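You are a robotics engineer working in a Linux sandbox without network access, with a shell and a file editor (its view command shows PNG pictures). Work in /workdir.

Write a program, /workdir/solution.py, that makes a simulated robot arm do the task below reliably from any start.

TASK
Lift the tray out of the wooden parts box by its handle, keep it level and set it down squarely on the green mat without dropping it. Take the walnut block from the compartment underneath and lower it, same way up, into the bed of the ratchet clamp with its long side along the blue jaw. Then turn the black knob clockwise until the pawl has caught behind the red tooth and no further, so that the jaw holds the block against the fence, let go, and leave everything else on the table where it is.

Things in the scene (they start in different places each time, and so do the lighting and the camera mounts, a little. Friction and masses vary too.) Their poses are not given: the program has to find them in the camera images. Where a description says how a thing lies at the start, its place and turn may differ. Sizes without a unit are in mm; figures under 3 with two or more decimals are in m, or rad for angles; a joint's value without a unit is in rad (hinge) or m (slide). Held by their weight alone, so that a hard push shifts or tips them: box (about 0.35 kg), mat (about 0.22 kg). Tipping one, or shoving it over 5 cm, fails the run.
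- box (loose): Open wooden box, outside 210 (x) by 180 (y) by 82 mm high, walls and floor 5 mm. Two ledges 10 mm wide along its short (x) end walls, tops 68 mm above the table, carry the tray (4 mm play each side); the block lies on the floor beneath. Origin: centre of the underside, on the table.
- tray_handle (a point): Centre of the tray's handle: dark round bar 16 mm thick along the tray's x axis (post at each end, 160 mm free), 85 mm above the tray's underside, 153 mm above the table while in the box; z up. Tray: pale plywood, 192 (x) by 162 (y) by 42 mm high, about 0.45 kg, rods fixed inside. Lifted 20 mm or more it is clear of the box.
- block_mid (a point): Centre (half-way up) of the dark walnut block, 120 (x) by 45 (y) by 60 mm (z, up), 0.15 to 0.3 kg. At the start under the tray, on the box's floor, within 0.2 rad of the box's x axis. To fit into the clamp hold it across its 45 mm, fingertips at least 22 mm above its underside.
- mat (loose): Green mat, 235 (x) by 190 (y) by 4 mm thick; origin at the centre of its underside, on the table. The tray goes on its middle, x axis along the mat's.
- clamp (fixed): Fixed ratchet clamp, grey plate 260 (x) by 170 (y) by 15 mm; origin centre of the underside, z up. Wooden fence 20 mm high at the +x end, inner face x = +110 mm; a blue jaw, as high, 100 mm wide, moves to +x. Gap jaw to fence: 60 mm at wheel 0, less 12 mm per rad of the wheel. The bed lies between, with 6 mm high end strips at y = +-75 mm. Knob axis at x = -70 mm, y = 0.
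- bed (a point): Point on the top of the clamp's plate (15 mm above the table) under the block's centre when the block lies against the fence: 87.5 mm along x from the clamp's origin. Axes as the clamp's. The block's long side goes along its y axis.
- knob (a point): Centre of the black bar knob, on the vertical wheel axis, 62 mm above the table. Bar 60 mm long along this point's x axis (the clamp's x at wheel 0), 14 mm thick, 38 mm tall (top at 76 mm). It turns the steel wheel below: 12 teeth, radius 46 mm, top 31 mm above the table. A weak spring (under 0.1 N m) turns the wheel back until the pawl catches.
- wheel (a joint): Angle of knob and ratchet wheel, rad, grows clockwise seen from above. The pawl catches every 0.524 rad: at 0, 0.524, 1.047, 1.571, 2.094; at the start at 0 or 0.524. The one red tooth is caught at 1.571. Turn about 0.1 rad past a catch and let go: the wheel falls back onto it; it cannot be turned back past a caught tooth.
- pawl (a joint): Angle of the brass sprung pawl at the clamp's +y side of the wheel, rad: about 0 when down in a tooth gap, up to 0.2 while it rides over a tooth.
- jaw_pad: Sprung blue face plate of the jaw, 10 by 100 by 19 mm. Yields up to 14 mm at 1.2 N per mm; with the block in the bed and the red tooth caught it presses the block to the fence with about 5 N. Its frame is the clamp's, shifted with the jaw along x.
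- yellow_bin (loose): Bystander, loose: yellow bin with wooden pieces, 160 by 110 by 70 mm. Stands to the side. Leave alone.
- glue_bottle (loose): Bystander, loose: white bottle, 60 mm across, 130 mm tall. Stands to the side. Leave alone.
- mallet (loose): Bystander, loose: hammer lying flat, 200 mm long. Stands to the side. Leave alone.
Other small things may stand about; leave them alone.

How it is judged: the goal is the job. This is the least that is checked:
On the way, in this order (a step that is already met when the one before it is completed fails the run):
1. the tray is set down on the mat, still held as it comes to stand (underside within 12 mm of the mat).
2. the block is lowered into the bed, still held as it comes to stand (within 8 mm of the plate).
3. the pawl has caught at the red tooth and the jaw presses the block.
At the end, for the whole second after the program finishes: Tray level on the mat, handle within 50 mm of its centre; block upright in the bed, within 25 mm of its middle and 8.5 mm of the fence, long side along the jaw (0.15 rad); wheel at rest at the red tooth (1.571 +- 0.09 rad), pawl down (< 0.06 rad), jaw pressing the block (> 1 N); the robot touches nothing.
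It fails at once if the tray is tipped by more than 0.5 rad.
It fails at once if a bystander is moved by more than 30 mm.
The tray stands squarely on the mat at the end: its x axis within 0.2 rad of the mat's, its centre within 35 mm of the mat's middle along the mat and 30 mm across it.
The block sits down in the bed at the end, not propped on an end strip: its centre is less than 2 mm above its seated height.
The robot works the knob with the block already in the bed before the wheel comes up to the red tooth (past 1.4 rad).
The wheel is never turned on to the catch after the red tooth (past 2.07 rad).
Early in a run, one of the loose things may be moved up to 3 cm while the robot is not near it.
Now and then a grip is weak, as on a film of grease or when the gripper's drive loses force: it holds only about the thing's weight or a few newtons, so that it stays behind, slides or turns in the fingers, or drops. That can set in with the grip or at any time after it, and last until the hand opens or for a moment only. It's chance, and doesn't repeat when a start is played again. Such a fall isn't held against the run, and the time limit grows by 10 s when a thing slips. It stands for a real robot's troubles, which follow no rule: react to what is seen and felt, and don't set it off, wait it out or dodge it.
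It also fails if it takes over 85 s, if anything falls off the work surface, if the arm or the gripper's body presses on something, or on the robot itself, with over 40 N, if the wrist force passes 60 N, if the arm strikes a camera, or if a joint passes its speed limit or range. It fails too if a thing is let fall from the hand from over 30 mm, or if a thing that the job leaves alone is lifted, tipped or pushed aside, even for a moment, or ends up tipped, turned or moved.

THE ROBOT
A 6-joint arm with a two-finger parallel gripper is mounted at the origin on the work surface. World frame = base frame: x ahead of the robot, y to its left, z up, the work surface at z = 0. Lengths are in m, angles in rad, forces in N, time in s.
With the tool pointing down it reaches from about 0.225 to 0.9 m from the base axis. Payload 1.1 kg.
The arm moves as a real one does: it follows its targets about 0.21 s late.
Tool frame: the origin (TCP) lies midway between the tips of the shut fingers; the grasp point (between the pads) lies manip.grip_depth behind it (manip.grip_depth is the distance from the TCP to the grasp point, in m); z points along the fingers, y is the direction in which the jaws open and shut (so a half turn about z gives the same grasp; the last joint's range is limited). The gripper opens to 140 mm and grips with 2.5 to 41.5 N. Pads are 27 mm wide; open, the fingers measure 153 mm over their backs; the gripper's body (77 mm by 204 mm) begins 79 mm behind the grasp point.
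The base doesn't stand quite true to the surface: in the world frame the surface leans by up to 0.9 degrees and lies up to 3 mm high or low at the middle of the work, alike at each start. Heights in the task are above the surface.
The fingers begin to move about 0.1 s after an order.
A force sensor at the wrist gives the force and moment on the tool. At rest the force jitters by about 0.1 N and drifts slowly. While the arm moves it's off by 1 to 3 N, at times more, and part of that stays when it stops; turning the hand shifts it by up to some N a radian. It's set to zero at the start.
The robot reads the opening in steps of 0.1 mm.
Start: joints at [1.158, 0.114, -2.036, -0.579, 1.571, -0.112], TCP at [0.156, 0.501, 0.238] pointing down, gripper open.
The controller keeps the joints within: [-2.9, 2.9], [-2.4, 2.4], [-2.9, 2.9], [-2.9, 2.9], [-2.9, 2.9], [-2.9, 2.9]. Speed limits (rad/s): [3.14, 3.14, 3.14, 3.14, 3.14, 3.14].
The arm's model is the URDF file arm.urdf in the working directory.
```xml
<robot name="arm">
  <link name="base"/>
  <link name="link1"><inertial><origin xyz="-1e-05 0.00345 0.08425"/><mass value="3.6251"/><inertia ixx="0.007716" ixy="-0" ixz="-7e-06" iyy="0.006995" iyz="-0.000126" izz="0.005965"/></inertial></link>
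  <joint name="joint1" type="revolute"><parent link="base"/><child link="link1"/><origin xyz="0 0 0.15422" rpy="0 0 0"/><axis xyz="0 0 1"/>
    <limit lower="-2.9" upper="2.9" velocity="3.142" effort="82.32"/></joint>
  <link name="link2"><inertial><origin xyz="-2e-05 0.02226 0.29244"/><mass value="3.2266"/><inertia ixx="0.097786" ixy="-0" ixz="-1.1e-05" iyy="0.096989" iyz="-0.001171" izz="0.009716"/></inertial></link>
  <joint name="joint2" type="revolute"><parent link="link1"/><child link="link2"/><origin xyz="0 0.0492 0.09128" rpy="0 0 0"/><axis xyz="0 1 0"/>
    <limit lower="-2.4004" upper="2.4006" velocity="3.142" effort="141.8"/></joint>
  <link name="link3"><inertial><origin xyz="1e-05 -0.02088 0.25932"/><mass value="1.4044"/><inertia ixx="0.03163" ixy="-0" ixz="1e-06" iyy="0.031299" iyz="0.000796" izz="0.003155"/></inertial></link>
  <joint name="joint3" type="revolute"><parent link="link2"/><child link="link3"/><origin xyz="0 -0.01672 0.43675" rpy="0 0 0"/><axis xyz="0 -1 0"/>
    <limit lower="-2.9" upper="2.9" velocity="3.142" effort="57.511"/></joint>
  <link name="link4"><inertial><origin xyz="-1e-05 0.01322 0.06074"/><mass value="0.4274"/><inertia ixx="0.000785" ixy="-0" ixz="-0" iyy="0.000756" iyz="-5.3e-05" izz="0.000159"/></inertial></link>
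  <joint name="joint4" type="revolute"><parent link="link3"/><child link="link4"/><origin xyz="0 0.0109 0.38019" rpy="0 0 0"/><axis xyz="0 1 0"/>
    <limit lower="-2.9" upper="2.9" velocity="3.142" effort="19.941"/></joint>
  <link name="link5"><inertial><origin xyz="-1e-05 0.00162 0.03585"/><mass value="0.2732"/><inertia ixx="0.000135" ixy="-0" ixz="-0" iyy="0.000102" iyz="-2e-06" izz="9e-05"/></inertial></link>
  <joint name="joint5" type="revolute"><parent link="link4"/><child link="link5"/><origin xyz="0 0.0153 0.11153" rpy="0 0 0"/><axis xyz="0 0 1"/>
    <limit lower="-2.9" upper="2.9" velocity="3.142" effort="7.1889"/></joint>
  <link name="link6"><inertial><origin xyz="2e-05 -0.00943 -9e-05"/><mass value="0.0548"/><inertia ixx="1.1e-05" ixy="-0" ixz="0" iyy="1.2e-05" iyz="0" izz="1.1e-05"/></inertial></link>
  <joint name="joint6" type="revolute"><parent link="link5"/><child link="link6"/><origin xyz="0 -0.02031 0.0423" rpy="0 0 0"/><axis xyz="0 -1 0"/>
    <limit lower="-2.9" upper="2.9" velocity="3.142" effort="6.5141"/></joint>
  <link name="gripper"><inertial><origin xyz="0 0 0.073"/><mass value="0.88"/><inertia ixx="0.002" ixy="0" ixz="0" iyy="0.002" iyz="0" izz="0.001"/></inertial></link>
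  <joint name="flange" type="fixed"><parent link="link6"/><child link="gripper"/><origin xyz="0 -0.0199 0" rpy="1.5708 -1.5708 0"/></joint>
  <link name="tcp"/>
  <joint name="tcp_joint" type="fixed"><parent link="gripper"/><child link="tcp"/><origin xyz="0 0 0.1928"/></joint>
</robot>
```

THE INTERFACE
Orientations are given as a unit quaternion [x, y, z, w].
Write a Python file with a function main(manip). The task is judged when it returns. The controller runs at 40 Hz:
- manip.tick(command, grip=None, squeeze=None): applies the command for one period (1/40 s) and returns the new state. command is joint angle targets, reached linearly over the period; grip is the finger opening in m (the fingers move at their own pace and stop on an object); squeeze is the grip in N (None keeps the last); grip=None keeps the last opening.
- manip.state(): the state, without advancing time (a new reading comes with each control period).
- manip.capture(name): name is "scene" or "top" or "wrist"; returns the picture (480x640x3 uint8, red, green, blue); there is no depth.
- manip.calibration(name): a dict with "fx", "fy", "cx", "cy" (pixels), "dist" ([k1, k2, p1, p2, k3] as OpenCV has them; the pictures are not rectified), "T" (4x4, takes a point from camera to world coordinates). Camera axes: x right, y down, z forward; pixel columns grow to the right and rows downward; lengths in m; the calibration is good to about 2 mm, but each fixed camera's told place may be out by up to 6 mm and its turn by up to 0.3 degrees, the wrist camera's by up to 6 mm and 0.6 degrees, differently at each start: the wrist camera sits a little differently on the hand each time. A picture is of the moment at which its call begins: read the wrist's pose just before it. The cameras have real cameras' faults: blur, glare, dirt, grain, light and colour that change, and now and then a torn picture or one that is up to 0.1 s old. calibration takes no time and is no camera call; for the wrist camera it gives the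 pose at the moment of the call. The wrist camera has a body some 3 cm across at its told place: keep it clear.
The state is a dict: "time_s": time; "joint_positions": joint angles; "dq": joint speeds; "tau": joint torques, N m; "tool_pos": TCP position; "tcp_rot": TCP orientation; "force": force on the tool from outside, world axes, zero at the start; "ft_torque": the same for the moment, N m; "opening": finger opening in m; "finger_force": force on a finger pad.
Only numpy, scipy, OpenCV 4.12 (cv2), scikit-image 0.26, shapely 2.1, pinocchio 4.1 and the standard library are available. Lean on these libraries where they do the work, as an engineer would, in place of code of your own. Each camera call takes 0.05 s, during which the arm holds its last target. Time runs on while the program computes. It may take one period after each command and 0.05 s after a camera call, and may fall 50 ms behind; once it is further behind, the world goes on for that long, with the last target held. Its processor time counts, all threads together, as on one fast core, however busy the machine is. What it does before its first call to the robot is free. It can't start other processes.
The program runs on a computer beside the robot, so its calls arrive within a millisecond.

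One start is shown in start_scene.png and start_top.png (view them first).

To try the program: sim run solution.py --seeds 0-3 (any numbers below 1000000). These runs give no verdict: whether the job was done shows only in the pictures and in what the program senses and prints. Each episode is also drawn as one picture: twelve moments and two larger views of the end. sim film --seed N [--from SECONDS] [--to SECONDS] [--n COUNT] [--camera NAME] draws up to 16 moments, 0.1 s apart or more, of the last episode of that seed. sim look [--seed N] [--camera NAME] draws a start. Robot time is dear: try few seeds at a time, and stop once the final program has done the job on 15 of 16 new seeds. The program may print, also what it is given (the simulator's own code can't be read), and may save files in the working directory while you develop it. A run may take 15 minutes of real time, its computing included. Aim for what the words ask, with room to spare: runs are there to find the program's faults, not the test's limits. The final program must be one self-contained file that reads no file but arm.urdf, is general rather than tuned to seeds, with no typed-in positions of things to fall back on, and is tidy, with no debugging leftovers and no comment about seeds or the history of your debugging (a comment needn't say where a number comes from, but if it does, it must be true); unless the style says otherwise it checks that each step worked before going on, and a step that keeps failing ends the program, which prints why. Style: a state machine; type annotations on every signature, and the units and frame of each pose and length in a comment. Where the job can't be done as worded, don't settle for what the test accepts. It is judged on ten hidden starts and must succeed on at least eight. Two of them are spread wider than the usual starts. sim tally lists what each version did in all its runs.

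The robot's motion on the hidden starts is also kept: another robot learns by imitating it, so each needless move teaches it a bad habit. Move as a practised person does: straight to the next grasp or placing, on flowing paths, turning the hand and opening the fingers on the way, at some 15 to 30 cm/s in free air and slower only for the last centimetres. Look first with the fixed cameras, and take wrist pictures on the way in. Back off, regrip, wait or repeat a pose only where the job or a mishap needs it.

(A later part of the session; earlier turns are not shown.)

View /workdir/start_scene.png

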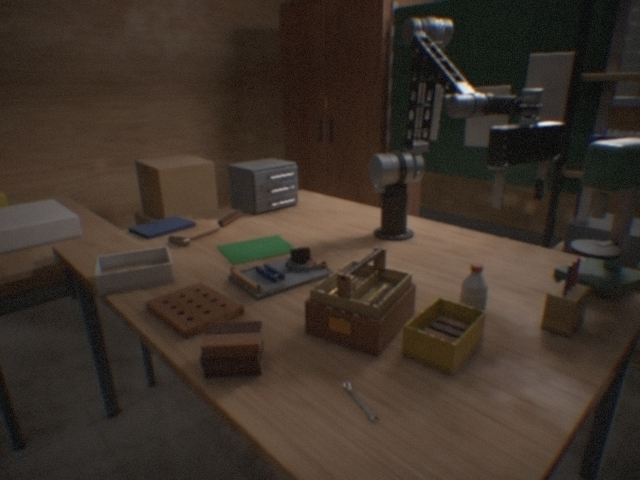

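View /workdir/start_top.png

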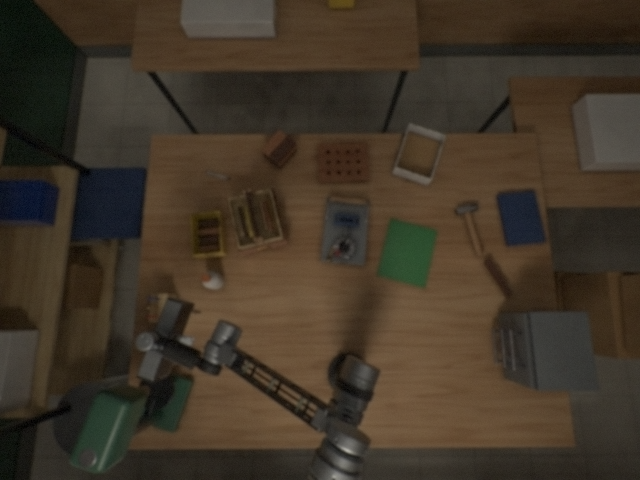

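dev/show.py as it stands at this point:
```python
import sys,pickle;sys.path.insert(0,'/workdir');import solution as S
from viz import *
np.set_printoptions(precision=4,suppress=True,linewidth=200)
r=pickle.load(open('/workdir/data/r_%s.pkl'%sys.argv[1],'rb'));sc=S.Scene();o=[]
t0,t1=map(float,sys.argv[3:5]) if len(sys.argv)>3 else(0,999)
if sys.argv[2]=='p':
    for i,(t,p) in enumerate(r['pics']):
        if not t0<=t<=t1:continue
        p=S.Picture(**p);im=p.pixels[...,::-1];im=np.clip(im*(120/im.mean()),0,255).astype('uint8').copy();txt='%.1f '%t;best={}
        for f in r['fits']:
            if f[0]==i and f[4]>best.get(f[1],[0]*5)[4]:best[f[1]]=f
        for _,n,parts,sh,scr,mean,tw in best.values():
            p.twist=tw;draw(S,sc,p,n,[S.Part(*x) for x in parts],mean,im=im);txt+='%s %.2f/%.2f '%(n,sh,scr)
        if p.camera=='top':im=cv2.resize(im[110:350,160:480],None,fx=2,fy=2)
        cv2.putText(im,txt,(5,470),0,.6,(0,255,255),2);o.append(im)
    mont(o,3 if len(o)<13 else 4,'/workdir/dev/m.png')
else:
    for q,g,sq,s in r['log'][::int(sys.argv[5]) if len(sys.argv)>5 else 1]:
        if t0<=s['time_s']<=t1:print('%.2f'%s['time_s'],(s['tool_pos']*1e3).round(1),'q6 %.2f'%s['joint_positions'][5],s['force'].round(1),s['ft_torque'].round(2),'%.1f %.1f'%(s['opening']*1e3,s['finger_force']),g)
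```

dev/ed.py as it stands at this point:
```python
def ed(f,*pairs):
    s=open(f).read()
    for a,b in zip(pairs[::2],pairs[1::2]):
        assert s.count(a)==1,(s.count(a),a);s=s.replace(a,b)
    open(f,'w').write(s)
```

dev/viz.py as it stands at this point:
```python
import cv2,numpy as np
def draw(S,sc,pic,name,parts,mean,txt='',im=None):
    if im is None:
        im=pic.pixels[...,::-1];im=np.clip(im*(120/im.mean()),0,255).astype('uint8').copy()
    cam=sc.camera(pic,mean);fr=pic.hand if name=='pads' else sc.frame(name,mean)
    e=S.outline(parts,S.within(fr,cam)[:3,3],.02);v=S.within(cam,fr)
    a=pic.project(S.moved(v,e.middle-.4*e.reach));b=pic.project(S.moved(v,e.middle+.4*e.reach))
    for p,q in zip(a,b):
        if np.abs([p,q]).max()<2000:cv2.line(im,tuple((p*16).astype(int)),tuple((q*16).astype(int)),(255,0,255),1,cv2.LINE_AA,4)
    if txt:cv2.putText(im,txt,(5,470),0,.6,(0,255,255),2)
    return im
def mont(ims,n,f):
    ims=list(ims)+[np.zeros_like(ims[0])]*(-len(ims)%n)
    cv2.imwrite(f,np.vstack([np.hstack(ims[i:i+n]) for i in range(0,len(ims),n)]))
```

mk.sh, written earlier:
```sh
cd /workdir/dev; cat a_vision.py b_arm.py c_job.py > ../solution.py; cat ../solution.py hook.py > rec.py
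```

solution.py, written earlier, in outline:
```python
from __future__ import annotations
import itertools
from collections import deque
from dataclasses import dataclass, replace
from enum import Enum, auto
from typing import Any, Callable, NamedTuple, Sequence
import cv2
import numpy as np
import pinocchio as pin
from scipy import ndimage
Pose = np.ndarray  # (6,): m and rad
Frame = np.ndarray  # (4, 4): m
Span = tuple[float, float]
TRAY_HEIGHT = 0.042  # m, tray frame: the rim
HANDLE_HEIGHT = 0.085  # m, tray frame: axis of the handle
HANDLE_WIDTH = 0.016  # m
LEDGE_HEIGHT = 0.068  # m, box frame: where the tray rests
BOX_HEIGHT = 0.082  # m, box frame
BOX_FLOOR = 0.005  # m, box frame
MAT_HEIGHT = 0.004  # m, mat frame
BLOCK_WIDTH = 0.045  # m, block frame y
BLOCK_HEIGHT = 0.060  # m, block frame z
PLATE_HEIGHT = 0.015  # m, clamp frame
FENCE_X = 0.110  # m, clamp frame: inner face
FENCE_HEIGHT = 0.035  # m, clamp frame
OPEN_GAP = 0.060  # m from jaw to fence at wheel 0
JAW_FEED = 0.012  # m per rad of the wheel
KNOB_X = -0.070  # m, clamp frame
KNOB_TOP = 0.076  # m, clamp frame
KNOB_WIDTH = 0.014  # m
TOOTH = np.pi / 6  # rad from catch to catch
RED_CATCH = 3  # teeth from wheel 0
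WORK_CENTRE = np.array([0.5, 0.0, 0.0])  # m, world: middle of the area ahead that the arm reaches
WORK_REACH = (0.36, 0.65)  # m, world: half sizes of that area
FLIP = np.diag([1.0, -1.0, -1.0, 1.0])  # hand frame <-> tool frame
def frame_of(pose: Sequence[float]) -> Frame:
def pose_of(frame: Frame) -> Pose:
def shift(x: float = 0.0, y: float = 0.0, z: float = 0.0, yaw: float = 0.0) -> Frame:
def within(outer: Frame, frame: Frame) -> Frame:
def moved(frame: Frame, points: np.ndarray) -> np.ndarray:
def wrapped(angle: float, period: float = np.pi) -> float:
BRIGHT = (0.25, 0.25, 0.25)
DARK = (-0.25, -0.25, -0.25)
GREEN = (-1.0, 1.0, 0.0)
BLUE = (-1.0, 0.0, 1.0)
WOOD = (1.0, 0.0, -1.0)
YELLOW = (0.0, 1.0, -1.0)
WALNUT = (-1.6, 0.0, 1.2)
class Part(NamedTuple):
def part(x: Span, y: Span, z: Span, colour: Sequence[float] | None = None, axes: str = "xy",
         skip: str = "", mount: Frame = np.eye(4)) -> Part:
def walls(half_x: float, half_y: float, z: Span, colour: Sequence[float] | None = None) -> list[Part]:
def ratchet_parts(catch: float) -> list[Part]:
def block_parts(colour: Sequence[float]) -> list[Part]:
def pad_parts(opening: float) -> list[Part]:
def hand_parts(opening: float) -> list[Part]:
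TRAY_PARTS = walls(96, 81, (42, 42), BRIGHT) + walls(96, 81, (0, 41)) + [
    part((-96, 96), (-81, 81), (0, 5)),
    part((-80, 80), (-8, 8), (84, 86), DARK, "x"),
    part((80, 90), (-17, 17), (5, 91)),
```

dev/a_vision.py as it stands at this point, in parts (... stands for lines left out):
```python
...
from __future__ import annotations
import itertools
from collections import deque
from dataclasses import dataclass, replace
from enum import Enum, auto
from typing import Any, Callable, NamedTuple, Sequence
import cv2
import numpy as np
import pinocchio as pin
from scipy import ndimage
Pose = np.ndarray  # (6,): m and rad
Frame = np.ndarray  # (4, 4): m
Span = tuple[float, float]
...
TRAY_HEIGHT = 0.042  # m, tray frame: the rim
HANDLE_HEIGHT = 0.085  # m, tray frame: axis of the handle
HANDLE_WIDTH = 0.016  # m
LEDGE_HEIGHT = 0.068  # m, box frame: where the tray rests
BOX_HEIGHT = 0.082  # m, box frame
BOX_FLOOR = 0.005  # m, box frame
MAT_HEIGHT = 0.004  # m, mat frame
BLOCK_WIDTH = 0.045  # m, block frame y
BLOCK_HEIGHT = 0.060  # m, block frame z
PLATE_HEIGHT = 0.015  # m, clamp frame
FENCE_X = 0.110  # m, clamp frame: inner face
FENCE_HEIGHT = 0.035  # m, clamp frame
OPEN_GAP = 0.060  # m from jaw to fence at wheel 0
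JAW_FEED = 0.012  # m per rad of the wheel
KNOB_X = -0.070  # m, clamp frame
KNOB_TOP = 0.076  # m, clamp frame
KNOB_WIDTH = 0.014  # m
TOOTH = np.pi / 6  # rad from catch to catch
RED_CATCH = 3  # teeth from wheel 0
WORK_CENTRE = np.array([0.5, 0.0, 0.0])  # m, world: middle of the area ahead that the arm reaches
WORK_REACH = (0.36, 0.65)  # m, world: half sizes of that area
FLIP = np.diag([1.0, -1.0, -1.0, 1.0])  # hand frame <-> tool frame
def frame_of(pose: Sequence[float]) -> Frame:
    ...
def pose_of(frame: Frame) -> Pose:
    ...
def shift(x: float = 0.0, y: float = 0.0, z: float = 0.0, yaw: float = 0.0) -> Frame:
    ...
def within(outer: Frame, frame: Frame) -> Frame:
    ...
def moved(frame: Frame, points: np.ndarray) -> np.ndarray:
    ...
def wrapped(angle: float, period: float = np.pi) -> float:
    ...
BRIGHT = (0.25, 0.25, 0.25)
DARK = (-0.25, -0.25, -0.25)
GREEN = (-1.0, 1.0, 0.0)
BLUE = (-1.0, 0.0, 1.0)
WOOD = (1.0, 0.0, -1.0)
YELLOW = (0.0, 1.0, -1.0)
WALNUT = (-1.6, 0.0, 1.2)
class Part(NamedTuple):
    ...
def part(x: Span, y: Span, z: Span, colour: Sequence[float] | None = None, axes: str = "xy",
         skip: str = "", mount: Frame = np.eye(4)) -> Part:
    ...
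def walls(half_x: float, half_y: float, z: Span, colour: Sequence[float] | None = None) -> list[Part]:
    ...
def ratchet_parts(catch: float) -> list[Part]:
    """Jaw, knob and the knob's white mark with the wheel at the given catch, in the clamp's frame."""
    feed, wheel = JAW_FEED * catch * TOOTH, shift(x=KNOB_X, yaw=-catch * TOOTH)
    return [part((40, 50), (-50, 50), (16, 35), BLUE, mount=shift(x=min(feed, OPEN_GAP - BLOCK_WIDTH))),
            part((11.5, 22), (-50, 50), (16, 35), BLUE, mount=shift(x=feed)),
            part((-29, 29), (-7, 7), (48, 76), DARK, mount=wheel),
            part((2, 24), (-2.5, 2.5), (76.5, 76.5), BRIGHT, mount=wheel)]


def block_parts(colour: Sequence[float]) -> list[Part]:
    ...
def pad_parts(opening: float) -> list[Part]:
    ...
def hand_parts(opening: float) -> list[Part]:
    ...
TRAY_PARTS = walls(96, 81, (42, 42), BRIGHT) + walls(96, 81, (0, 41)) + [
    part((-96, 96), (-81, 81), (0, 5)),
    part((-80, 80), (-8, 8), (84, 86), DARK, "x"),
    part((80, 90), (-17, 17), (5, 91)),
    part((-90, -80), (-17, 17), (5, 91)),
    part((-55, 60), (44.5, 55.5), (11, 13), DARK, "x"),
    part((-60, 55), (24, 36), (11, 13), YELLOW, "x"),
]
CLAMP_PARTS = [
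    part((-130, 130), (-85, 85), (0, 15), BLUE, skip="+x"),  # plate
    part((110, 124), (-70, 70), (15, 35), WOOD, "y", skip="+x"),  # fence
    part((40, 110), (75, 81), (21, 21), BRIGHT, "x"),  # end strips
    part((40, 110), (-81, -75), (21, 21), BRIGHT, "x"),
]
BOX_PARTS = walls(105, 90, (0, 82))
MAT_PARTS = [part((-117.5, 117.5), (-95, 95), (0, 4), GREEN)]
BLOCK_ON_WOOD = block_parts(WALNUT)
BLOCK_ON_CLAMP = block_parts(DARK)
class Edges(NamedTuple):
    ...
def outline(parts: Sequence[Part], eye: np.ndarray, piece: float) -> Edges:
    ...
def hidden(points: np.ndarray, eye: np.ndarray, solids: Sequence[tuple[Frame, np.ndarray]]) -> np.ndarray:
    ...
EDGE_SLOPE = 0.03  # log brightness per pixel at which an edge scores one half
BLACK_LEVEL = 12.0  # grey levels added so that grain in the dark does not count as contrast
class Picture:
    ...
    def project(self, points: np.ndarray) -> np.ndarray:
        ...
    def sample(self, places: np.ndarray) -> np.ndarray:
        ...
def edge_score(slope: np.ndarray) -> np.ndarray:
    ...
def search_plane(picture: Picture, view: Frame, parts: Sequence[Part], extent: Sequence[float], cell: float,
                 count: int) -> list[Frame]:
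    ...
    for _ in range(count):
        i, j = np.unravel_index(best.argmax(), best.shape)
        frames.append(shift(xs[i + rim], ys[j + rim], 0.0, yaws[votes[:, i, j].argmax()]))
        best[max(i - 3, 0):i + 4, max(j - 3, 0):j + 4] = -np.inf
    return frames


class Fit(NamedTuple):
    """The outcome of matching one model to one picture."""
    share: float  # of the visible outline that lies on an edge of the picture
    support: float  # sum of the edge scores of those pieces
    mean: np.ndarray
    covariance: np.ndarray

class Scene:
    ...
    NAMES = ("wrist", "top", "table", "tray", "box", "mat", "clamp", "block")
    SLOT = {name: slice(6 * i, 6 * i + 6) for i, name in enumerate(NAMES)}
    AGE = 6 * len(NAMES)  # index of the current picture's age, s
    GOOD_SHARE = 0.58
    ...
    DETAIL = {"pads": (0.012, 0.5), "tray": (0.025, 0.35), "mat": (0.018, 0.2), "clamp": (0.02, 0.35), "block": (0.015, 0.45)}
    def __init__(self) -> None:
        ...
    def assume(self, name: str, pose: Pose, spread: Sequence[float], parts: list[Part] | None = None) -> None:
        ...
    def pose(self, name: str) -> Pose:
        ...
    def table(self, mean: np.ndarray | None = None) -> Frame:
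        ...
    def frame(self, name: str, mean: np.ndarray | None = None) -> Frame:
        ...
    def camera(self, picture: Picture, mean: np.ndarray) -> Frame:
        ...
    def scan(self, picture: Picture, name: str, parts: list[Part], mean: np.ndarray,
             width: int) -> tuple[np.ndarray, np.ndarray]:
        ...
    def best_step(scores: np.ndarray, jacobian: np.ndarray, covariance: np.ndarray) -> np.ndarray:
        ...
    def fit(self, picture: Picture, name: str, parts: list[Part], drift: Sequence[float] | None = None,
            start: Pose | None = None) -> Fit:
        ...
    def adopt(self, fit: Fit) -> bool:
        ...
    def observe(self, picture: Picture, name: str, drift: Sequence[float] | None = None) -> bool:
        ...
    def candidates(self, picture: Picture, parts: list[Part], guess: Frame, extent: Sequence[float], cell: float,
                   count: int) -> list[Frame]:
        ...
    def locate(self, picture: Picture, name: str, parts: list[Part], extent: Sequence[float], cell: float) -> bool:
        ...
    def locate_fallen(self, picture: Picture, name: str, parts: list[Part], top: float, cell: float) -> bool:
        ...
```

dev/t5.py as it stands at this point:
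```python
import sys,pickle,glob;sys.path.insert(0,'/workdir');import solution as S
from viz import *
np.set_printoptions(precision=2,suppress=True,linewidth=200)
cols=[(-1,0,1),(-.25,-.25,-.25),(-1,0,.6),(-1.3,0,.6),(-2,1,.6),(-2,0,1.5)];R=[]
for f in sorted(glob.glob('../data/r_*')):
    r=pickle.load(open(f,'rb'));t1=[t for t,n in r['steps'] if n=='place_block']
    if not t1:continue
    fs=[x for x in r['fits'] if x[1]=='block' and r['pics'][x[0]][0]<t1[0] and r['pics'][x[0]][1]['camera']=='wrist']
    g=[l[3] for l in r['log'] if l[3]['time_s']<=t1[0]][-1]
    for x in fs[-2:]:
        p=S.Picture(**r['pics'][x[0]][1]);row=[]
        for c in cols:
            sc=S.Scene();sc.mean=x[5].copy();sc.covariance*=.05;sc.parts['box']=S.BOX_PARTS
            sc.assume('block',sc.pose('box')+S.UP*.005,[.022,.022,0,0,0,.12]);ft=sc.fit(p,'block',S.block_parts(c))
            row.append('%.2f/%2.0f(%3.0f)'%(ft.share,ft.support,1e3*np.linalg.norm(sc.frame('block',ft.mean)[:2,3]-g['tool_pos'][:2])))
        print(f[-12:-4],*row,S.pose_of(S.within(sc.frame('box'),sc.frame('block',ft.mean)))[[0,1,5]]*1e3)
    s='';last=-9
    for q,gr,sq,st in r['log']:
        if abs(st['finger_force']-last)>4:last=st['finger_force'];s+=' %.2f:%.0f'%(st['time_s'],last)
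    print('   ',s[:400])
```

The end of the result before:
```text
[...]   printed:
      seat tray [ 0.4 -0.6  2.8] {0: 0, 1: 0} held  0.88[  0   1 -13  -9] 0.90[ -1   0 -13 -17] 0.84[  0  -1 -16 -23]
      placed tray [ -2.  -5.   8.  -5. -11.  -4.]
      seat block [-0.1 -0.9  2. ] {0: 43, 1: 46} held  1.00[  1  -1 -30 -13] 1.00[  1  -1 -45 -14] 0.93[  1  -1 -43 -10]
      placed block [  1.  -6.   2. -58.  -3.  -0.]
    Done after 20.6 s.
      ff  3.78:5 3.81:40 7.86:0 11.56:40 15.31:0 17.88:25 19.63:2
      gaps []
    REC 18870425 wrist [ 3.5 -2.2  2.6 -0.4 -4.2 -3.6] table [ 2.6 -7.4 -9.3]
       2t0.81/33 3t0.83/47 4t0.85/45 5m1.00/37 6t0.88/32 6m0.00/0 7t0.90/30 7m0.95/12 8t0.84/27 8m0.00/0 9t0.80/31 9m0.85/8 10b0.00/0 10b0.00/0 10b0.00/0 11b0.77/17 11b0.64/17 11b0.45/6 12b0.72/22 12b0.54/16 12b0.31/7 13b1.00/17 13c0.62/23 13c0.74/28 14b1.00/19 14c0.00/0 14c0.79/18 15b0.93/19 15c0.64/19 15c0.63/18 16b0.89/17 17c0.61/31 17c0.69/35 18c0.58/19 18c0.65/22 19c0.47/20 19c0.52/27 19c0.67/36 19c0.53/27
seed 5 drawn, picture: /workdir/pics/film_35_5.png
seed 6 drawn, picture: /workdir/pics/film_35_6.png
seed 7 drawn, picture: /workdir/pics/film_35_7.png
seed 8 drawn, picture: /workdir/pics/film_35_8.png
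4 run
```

```bash
cd /workdir/dev; python show.py 18871788 p 16 30; cp m.png m2.png; python show.py 18870425 p 13.2 30; python -c "
import cv2,numpy as np
cv2.imwrite('m.png',np.vstack([cv2.imread('m2.png'),cv2.imread('m.png')]))"
```

View /workdir/dev/m.png

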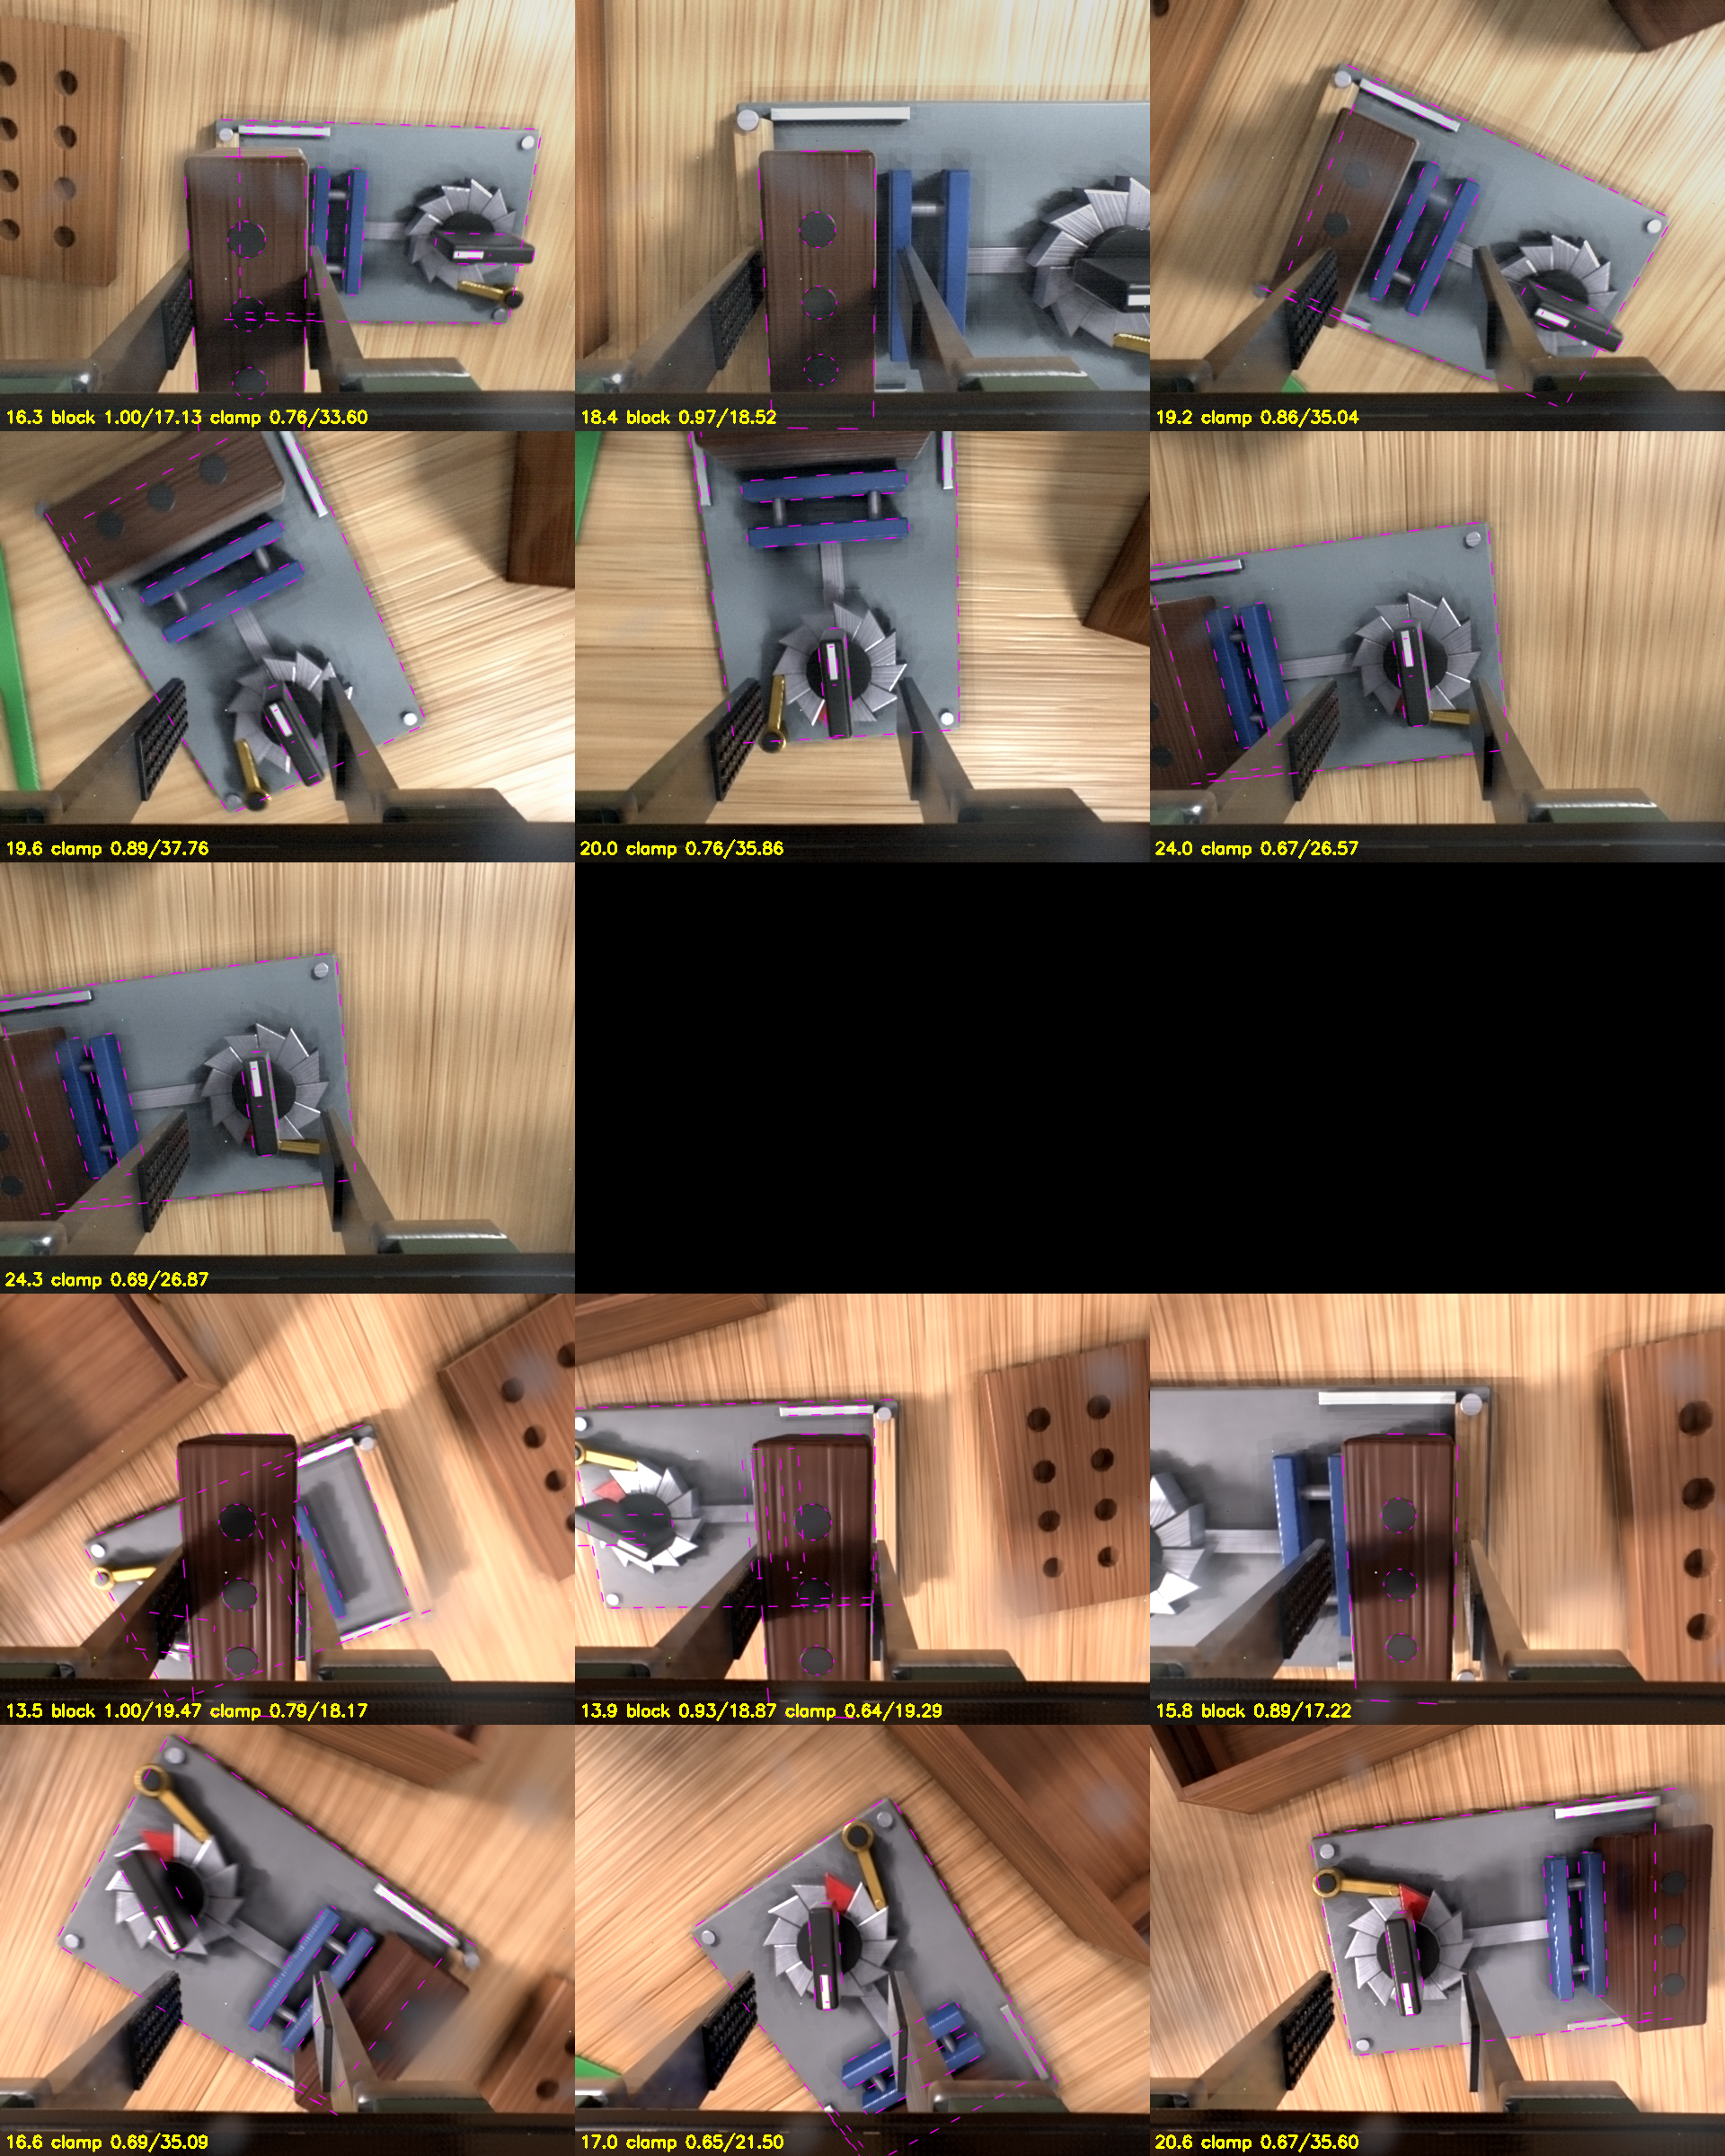

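```bash
cd /workdir/dev; python - <<'E'
from ed import ed
ed('a_vision.py','part((2, 24), (-2.5','part((8, 27.5), (-2.5',
'class Fit(','''def knob_likeness(picture: Picture, view: Frame, catch: int) -> float:
    """Correlation with the knob's top, black with a white mark, at a catch; `view` is the clamp in the camera frame."""
    template = np.zeros((57, 13), np.float32)  # 1 mm cells
    template[36:56, 4:9] = 1.0
    grid = np.stack(np.meshgrid(np.arange(-33, 34), np.arange(-11, 12), [0], indexing="ij"), axis=-1)[:, :, 0] / 1000.0
    places = picture.project(moved(view @ shift(KNOB_X, 0.0, KNOB_TOP, -catch * TOOTH), grid.reshape(-1, 3)))
    plan = picture.sample(places.reshape(*grid.shape[:2], 2)).mean(axis=2)
    return float(cv2.matchTemplate(plan, template, cv2.TM_CCOEFF_NORMED).max())


class Fit(''')
E
sh mk.sh; cat > t6.py <<'E'
import sys,pickle,glob;sys.path.insert(0,'/workdir');import solution as S
from viz import *
np.set_printoptions(precision=1,suppress=True,linewidth=200);o=[]
for f in sorted(glob.glob('../data/r_*')):
    r=pickle.load(open(f,'rb'));best={}
    for x in r['fits']:
        if x[1]=='clamp' and x[0]>12 and x[3]>best.get(x[0],[0]*5)[3]:best[x[0]]=x
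    print(f)
    for i,x in best.items():
        p=S.Picture(**r['pics'][i][1]);sc=S.Scene();sc.mean=x[5].copy();sc.covariance*=.05;sc.parts={'box':S.BOX_PARTS,'block':S.BLOCK_ON_CLAMP}
        ks=(2,3,4) if r['pics'][i][0]>[t for t,n in r['steps'] if n=='turn_knob'][0] else(0,1)
        fs=[sc.fit(p,'clamp',S.CLAMP_PARTS+S.ratchet_parts(k),S.FIXED) for k in ks];b=np.argmax([g.support for g in fs])
        print('  ',i,sc.frame('clamp',fs[b].mean)[:3,3]*1e3,'%.3f'%fs[b].mean[41],*['%d: %.2f/%2.0f/%.2f '%(k,g.share,g.support,S.knob_likeness(p,S.within(sc.camera(p,g.mean),sc.frame('clamp',g.mean)),k)) for k,g in zip(ks,fs)])
        if '18871788' in f and i in(19,20):o.append(cv2.resize(draw(S,sc,p,'clamp',S.CLAMP_PARTS+S.ratchet_parts(ks[b]),fs[b].mean)[:400,40:460],None,fx=2.2,fy=2.2))
mont(o,2,'m.png')
E
python t6.py
```

View /workdir/dev/m.png

```text
../data/r_17732983.pkl
   13 [ 495.1 -259.7    3.3] 0.068 0: 0.00/ 0/-0.11  1: 0.00/ 0/-0.22 
   14 [ 495.9 -260.6    3.4] 0.072 0: 0.00/ 0/0.62  1: 0.00/ 0/0.39 
   15 [ 493.8 -258.3    3.1] 0.067 0: 0.47/14/0.39  1: 0.45/ 9/0.03 
   16 [ 490.9 -258.6    2.6] 0.061 0: 0.69/29/0.60  1: 0.57/24/-0.26 
   17 [ 489.4 -259.2    3. ] 0.049 0: 0.68/23/0.48  1: 0.57/18/-0.15 
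   18 [ 490.2 -259.2    2.9] 0.054 0: 0.59/28/0.57  1: 0.60/27/-0.30 
   19 [ 490.4 -259.2    3.7] 0.052 0: 0.85/36/0.76  1: 0.80/35/-0.28 
   20 [ 491.  -259.3    3.5] 0.054 0: 0.82/38/0.88  1: 0.74/34/-0.24 
   21 [ 492.1 -259.6    4. ] 0.050 2: 0.63/23/0.30  3: 0.78/30/0.92  4: 0.63/24/0.06 
../data/r_18670697.pkl
../data/r_18670730.pkl
../data/r_18670881.pkl
../data/r_18671100.pkl
../data/r_18709082.pkl
   13 [ 536.1 -287.6    0.7] 0.007 0: 0.00/ 0/0.46  1: 0.00/ 0/0.32 
   14 [ 534.  -290.7    2.2] -0.005 0: 0.56/18/-0.31  1: 0.72/23/0.81 
   15 [ 533.6 -290.3    2.3] -0.007 0: 0.63/29/-0.10  1: 0.80/40/0.84 
   17 [ 534.8 -288.2    3.9] 0.001 0: 0.79/30/0.27  1: 0.88/32/0.26 
   18 [ 533.1 -287.1    4.3] 0.016 0: 0.69/31/0.37  1: 0.86/41/0.94 
   19 [ 535.  -287.3    4.8] 0.001 2: 0.73/27/0.29  3: 0.76/31/0.85  4: 0.71/26/0.05 
../data/r_18710128.pkl
   13 [535.3  42.7   0.9] -0.077 0: 0.00/ 0/0.19  1: 0.00/ 0/0.65 
   14 [535.2  41.3   1.1] -0.066 0: 0.34/ 9/-0.15  1: 0.62/17/0.86 
   15 [536.2  40.4   1.3] -0.066 0: 0.57/26/-0.13  1: 0.62/27/0.74 
   17 [536.5  40.8   1.5] -0.060 0: 0.72/35/0.12  1: 0.84/42/0.86 
   18 [536.9  41.2   1.4] -0.065 0: 0.69/22/0.41  1: 0.83/28/0.89 
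   19 [537.1  40.8   1.7] -0.067 2: 0.61/32/0.49  3: 0.86/48/0.90  4: 0.69/36/0.49 
   20 [537.1  40.8   1.7] -0.067 2: 0.63/32/0.48  3: 0.86/47/0.90  4: 0.71/37/0.49 
   21 [537.   40.8   1.7] -0.067 2: 0.61/32/0.48  3: 0.84/47/0.91  4: 0.68/37/0.48 
../data/r_18710744.pkl
   15 [521.3 336.3  -0.6] -0.001 0: 0.72/37/0.84  1: 0.65/30/-0.24 
   17 [522.2 329.9  -0.6] 0.017 0: 0.87/41/0.83  1: 0.78/37/-0.25 
   18 [522.5 330.1  -1. ] 0.017 0: 0.89/40/0.82  1: 0.87/40/-0.22 
   19 [522.9 329.9  -1.1] 0.015 0: 0.83/40/0.72  1: 0.71/34/-0.28 
   20 [522.4 330.7  -0.9] 0.017 2: 0.55/20/0.28  3: 0.76/31/0.91  4: 0.61/24/0.09 
../data/r_18713857.pkl
   14 [ 490.2 -255.4    0.2] -0.103 0: 0.00/ 0/0.11  1: 0.00/ 0/0.69 
   15 [ 490.1 -256.9    2.5] -0.112 0: 0.61/23/-0.22  1: 0.78/30/0.86 
   16 [ 491.  -258.7    2.8] -0.118 0: 0.49/21/-0.07  1: 0.66/30/0.90 
   19 [ 492.  -255.6    3.9] -0.106 0: 0.73/28/0.13  1: 0.81/29/0.11 
   20 [ 491.5 -255.6    4.1] -0.102 0: 0.72/32/0.24  1: 0.83/38/0.95 
   21 [ 490.8 -254.     4.7] -0.101 2: 0.60/23/0.30  3: 0.70/29/0.93  4: 0.59/21/0.04 
../data/r_18867319.pkl
   13 [544.9  48.1   0.9] 0.071 0: 0.60/19/0.37  1: 0.72/23/0.40 
   15 [537.5  48.4   0.9] 0.064 0: 0.74/20/-0.06  1: 0.88/26/0.88 
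   17 [538.   50.8   1.9] 0.061 0: 0.72/34/0.29  1: 0.85/42/0.88 
   18 [537.6  50.7   1.7] 0.060 0: 0.78/21/0.43  1: 0.78/23/0.95 
   19 [537.5  50.6   2.1] 0.062 2: 0.64/35/0.51  3: 0.93/52/0.93  4: 0.67/37/0.59 
../data/r_18870425.pkl
   13 [562.9  23.3   2.9] -0.063 0: 0.60/23/0.25  1: 0.72/27/0.80 
   14 [560.2  24.    3.1] -0.070 0: 0.00/ 0/0.41  1: 0.79/18/0.62 
   15 [559.3  25.    2.4] -0.076 0: 0.58/17/-0.33  1: 0.73/21/0.59 
   17 [560.2  25.9   3. ] -0.076 0: 0.63/31/0.15  1: 0.69/35/0.82 
   18 [559.7  26.3   3. ] -0.076 0: 0.54/17/0.45  1: 0.69/23/0.92 
   19 [559.3  25.5   3.1] -0.074 2: 0.57/29/0.49  3: 0.70/37/0.86  4: 0.57/29/0.49 
../data/r_18871788.pkl
   15 [540.6  39.1   1.9] 0.102 0: 0.78/35/0.89  1: 0.58/24/-0.13 
   17 [540.1  35.4   2.1] 0.113 0: 0.86/35/0.87  1: 0.79/31/-0.01 
   18 [540.   35.4   2.2] 0.112 0: 0.90/38/0.91  1: 0.90/38/-0.12 
   19 [539.1  36.4   2.2] 0.125 0: 0.78/36/0.92  1: 0.75/34/-0.03 
   20 [541.7  36.    2.5] 0.109 2: 0.64/24/0.37  3: 0.73/29/0.89  4: 0.65/24/0.38 
   21 [540.3  36.3   2.5] 0.110 2: 0.68/25/0.39  3: 0.73/29/0.94  4: 0.69/25/0.16 
../data/r_18872293.pkl
   15 [504.8 365.9  -1.9] -0.058 0: 0.82/38/0.92  1: 0.66/30/-0.14 
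   17 [505.  366.5  -1.5] -0.058 0: 0.88/36/0.90  1: 0.78/34/-0.03 
   18 [504.7 366.5  -1.9] -0.058 0: 0.92/41/0.92  1: 0.87/39/-0.14 
   19 [504.4 367.8  -1.9] -0.039 0: 0.92/46/0.91  1: 0.76/38/-0.11 
   20 [505.8 367.4  -1.2] -0.059 2: 0.77/30/0.26  3: 0.87/36/0.94  4: 0.69/28/0.03
```

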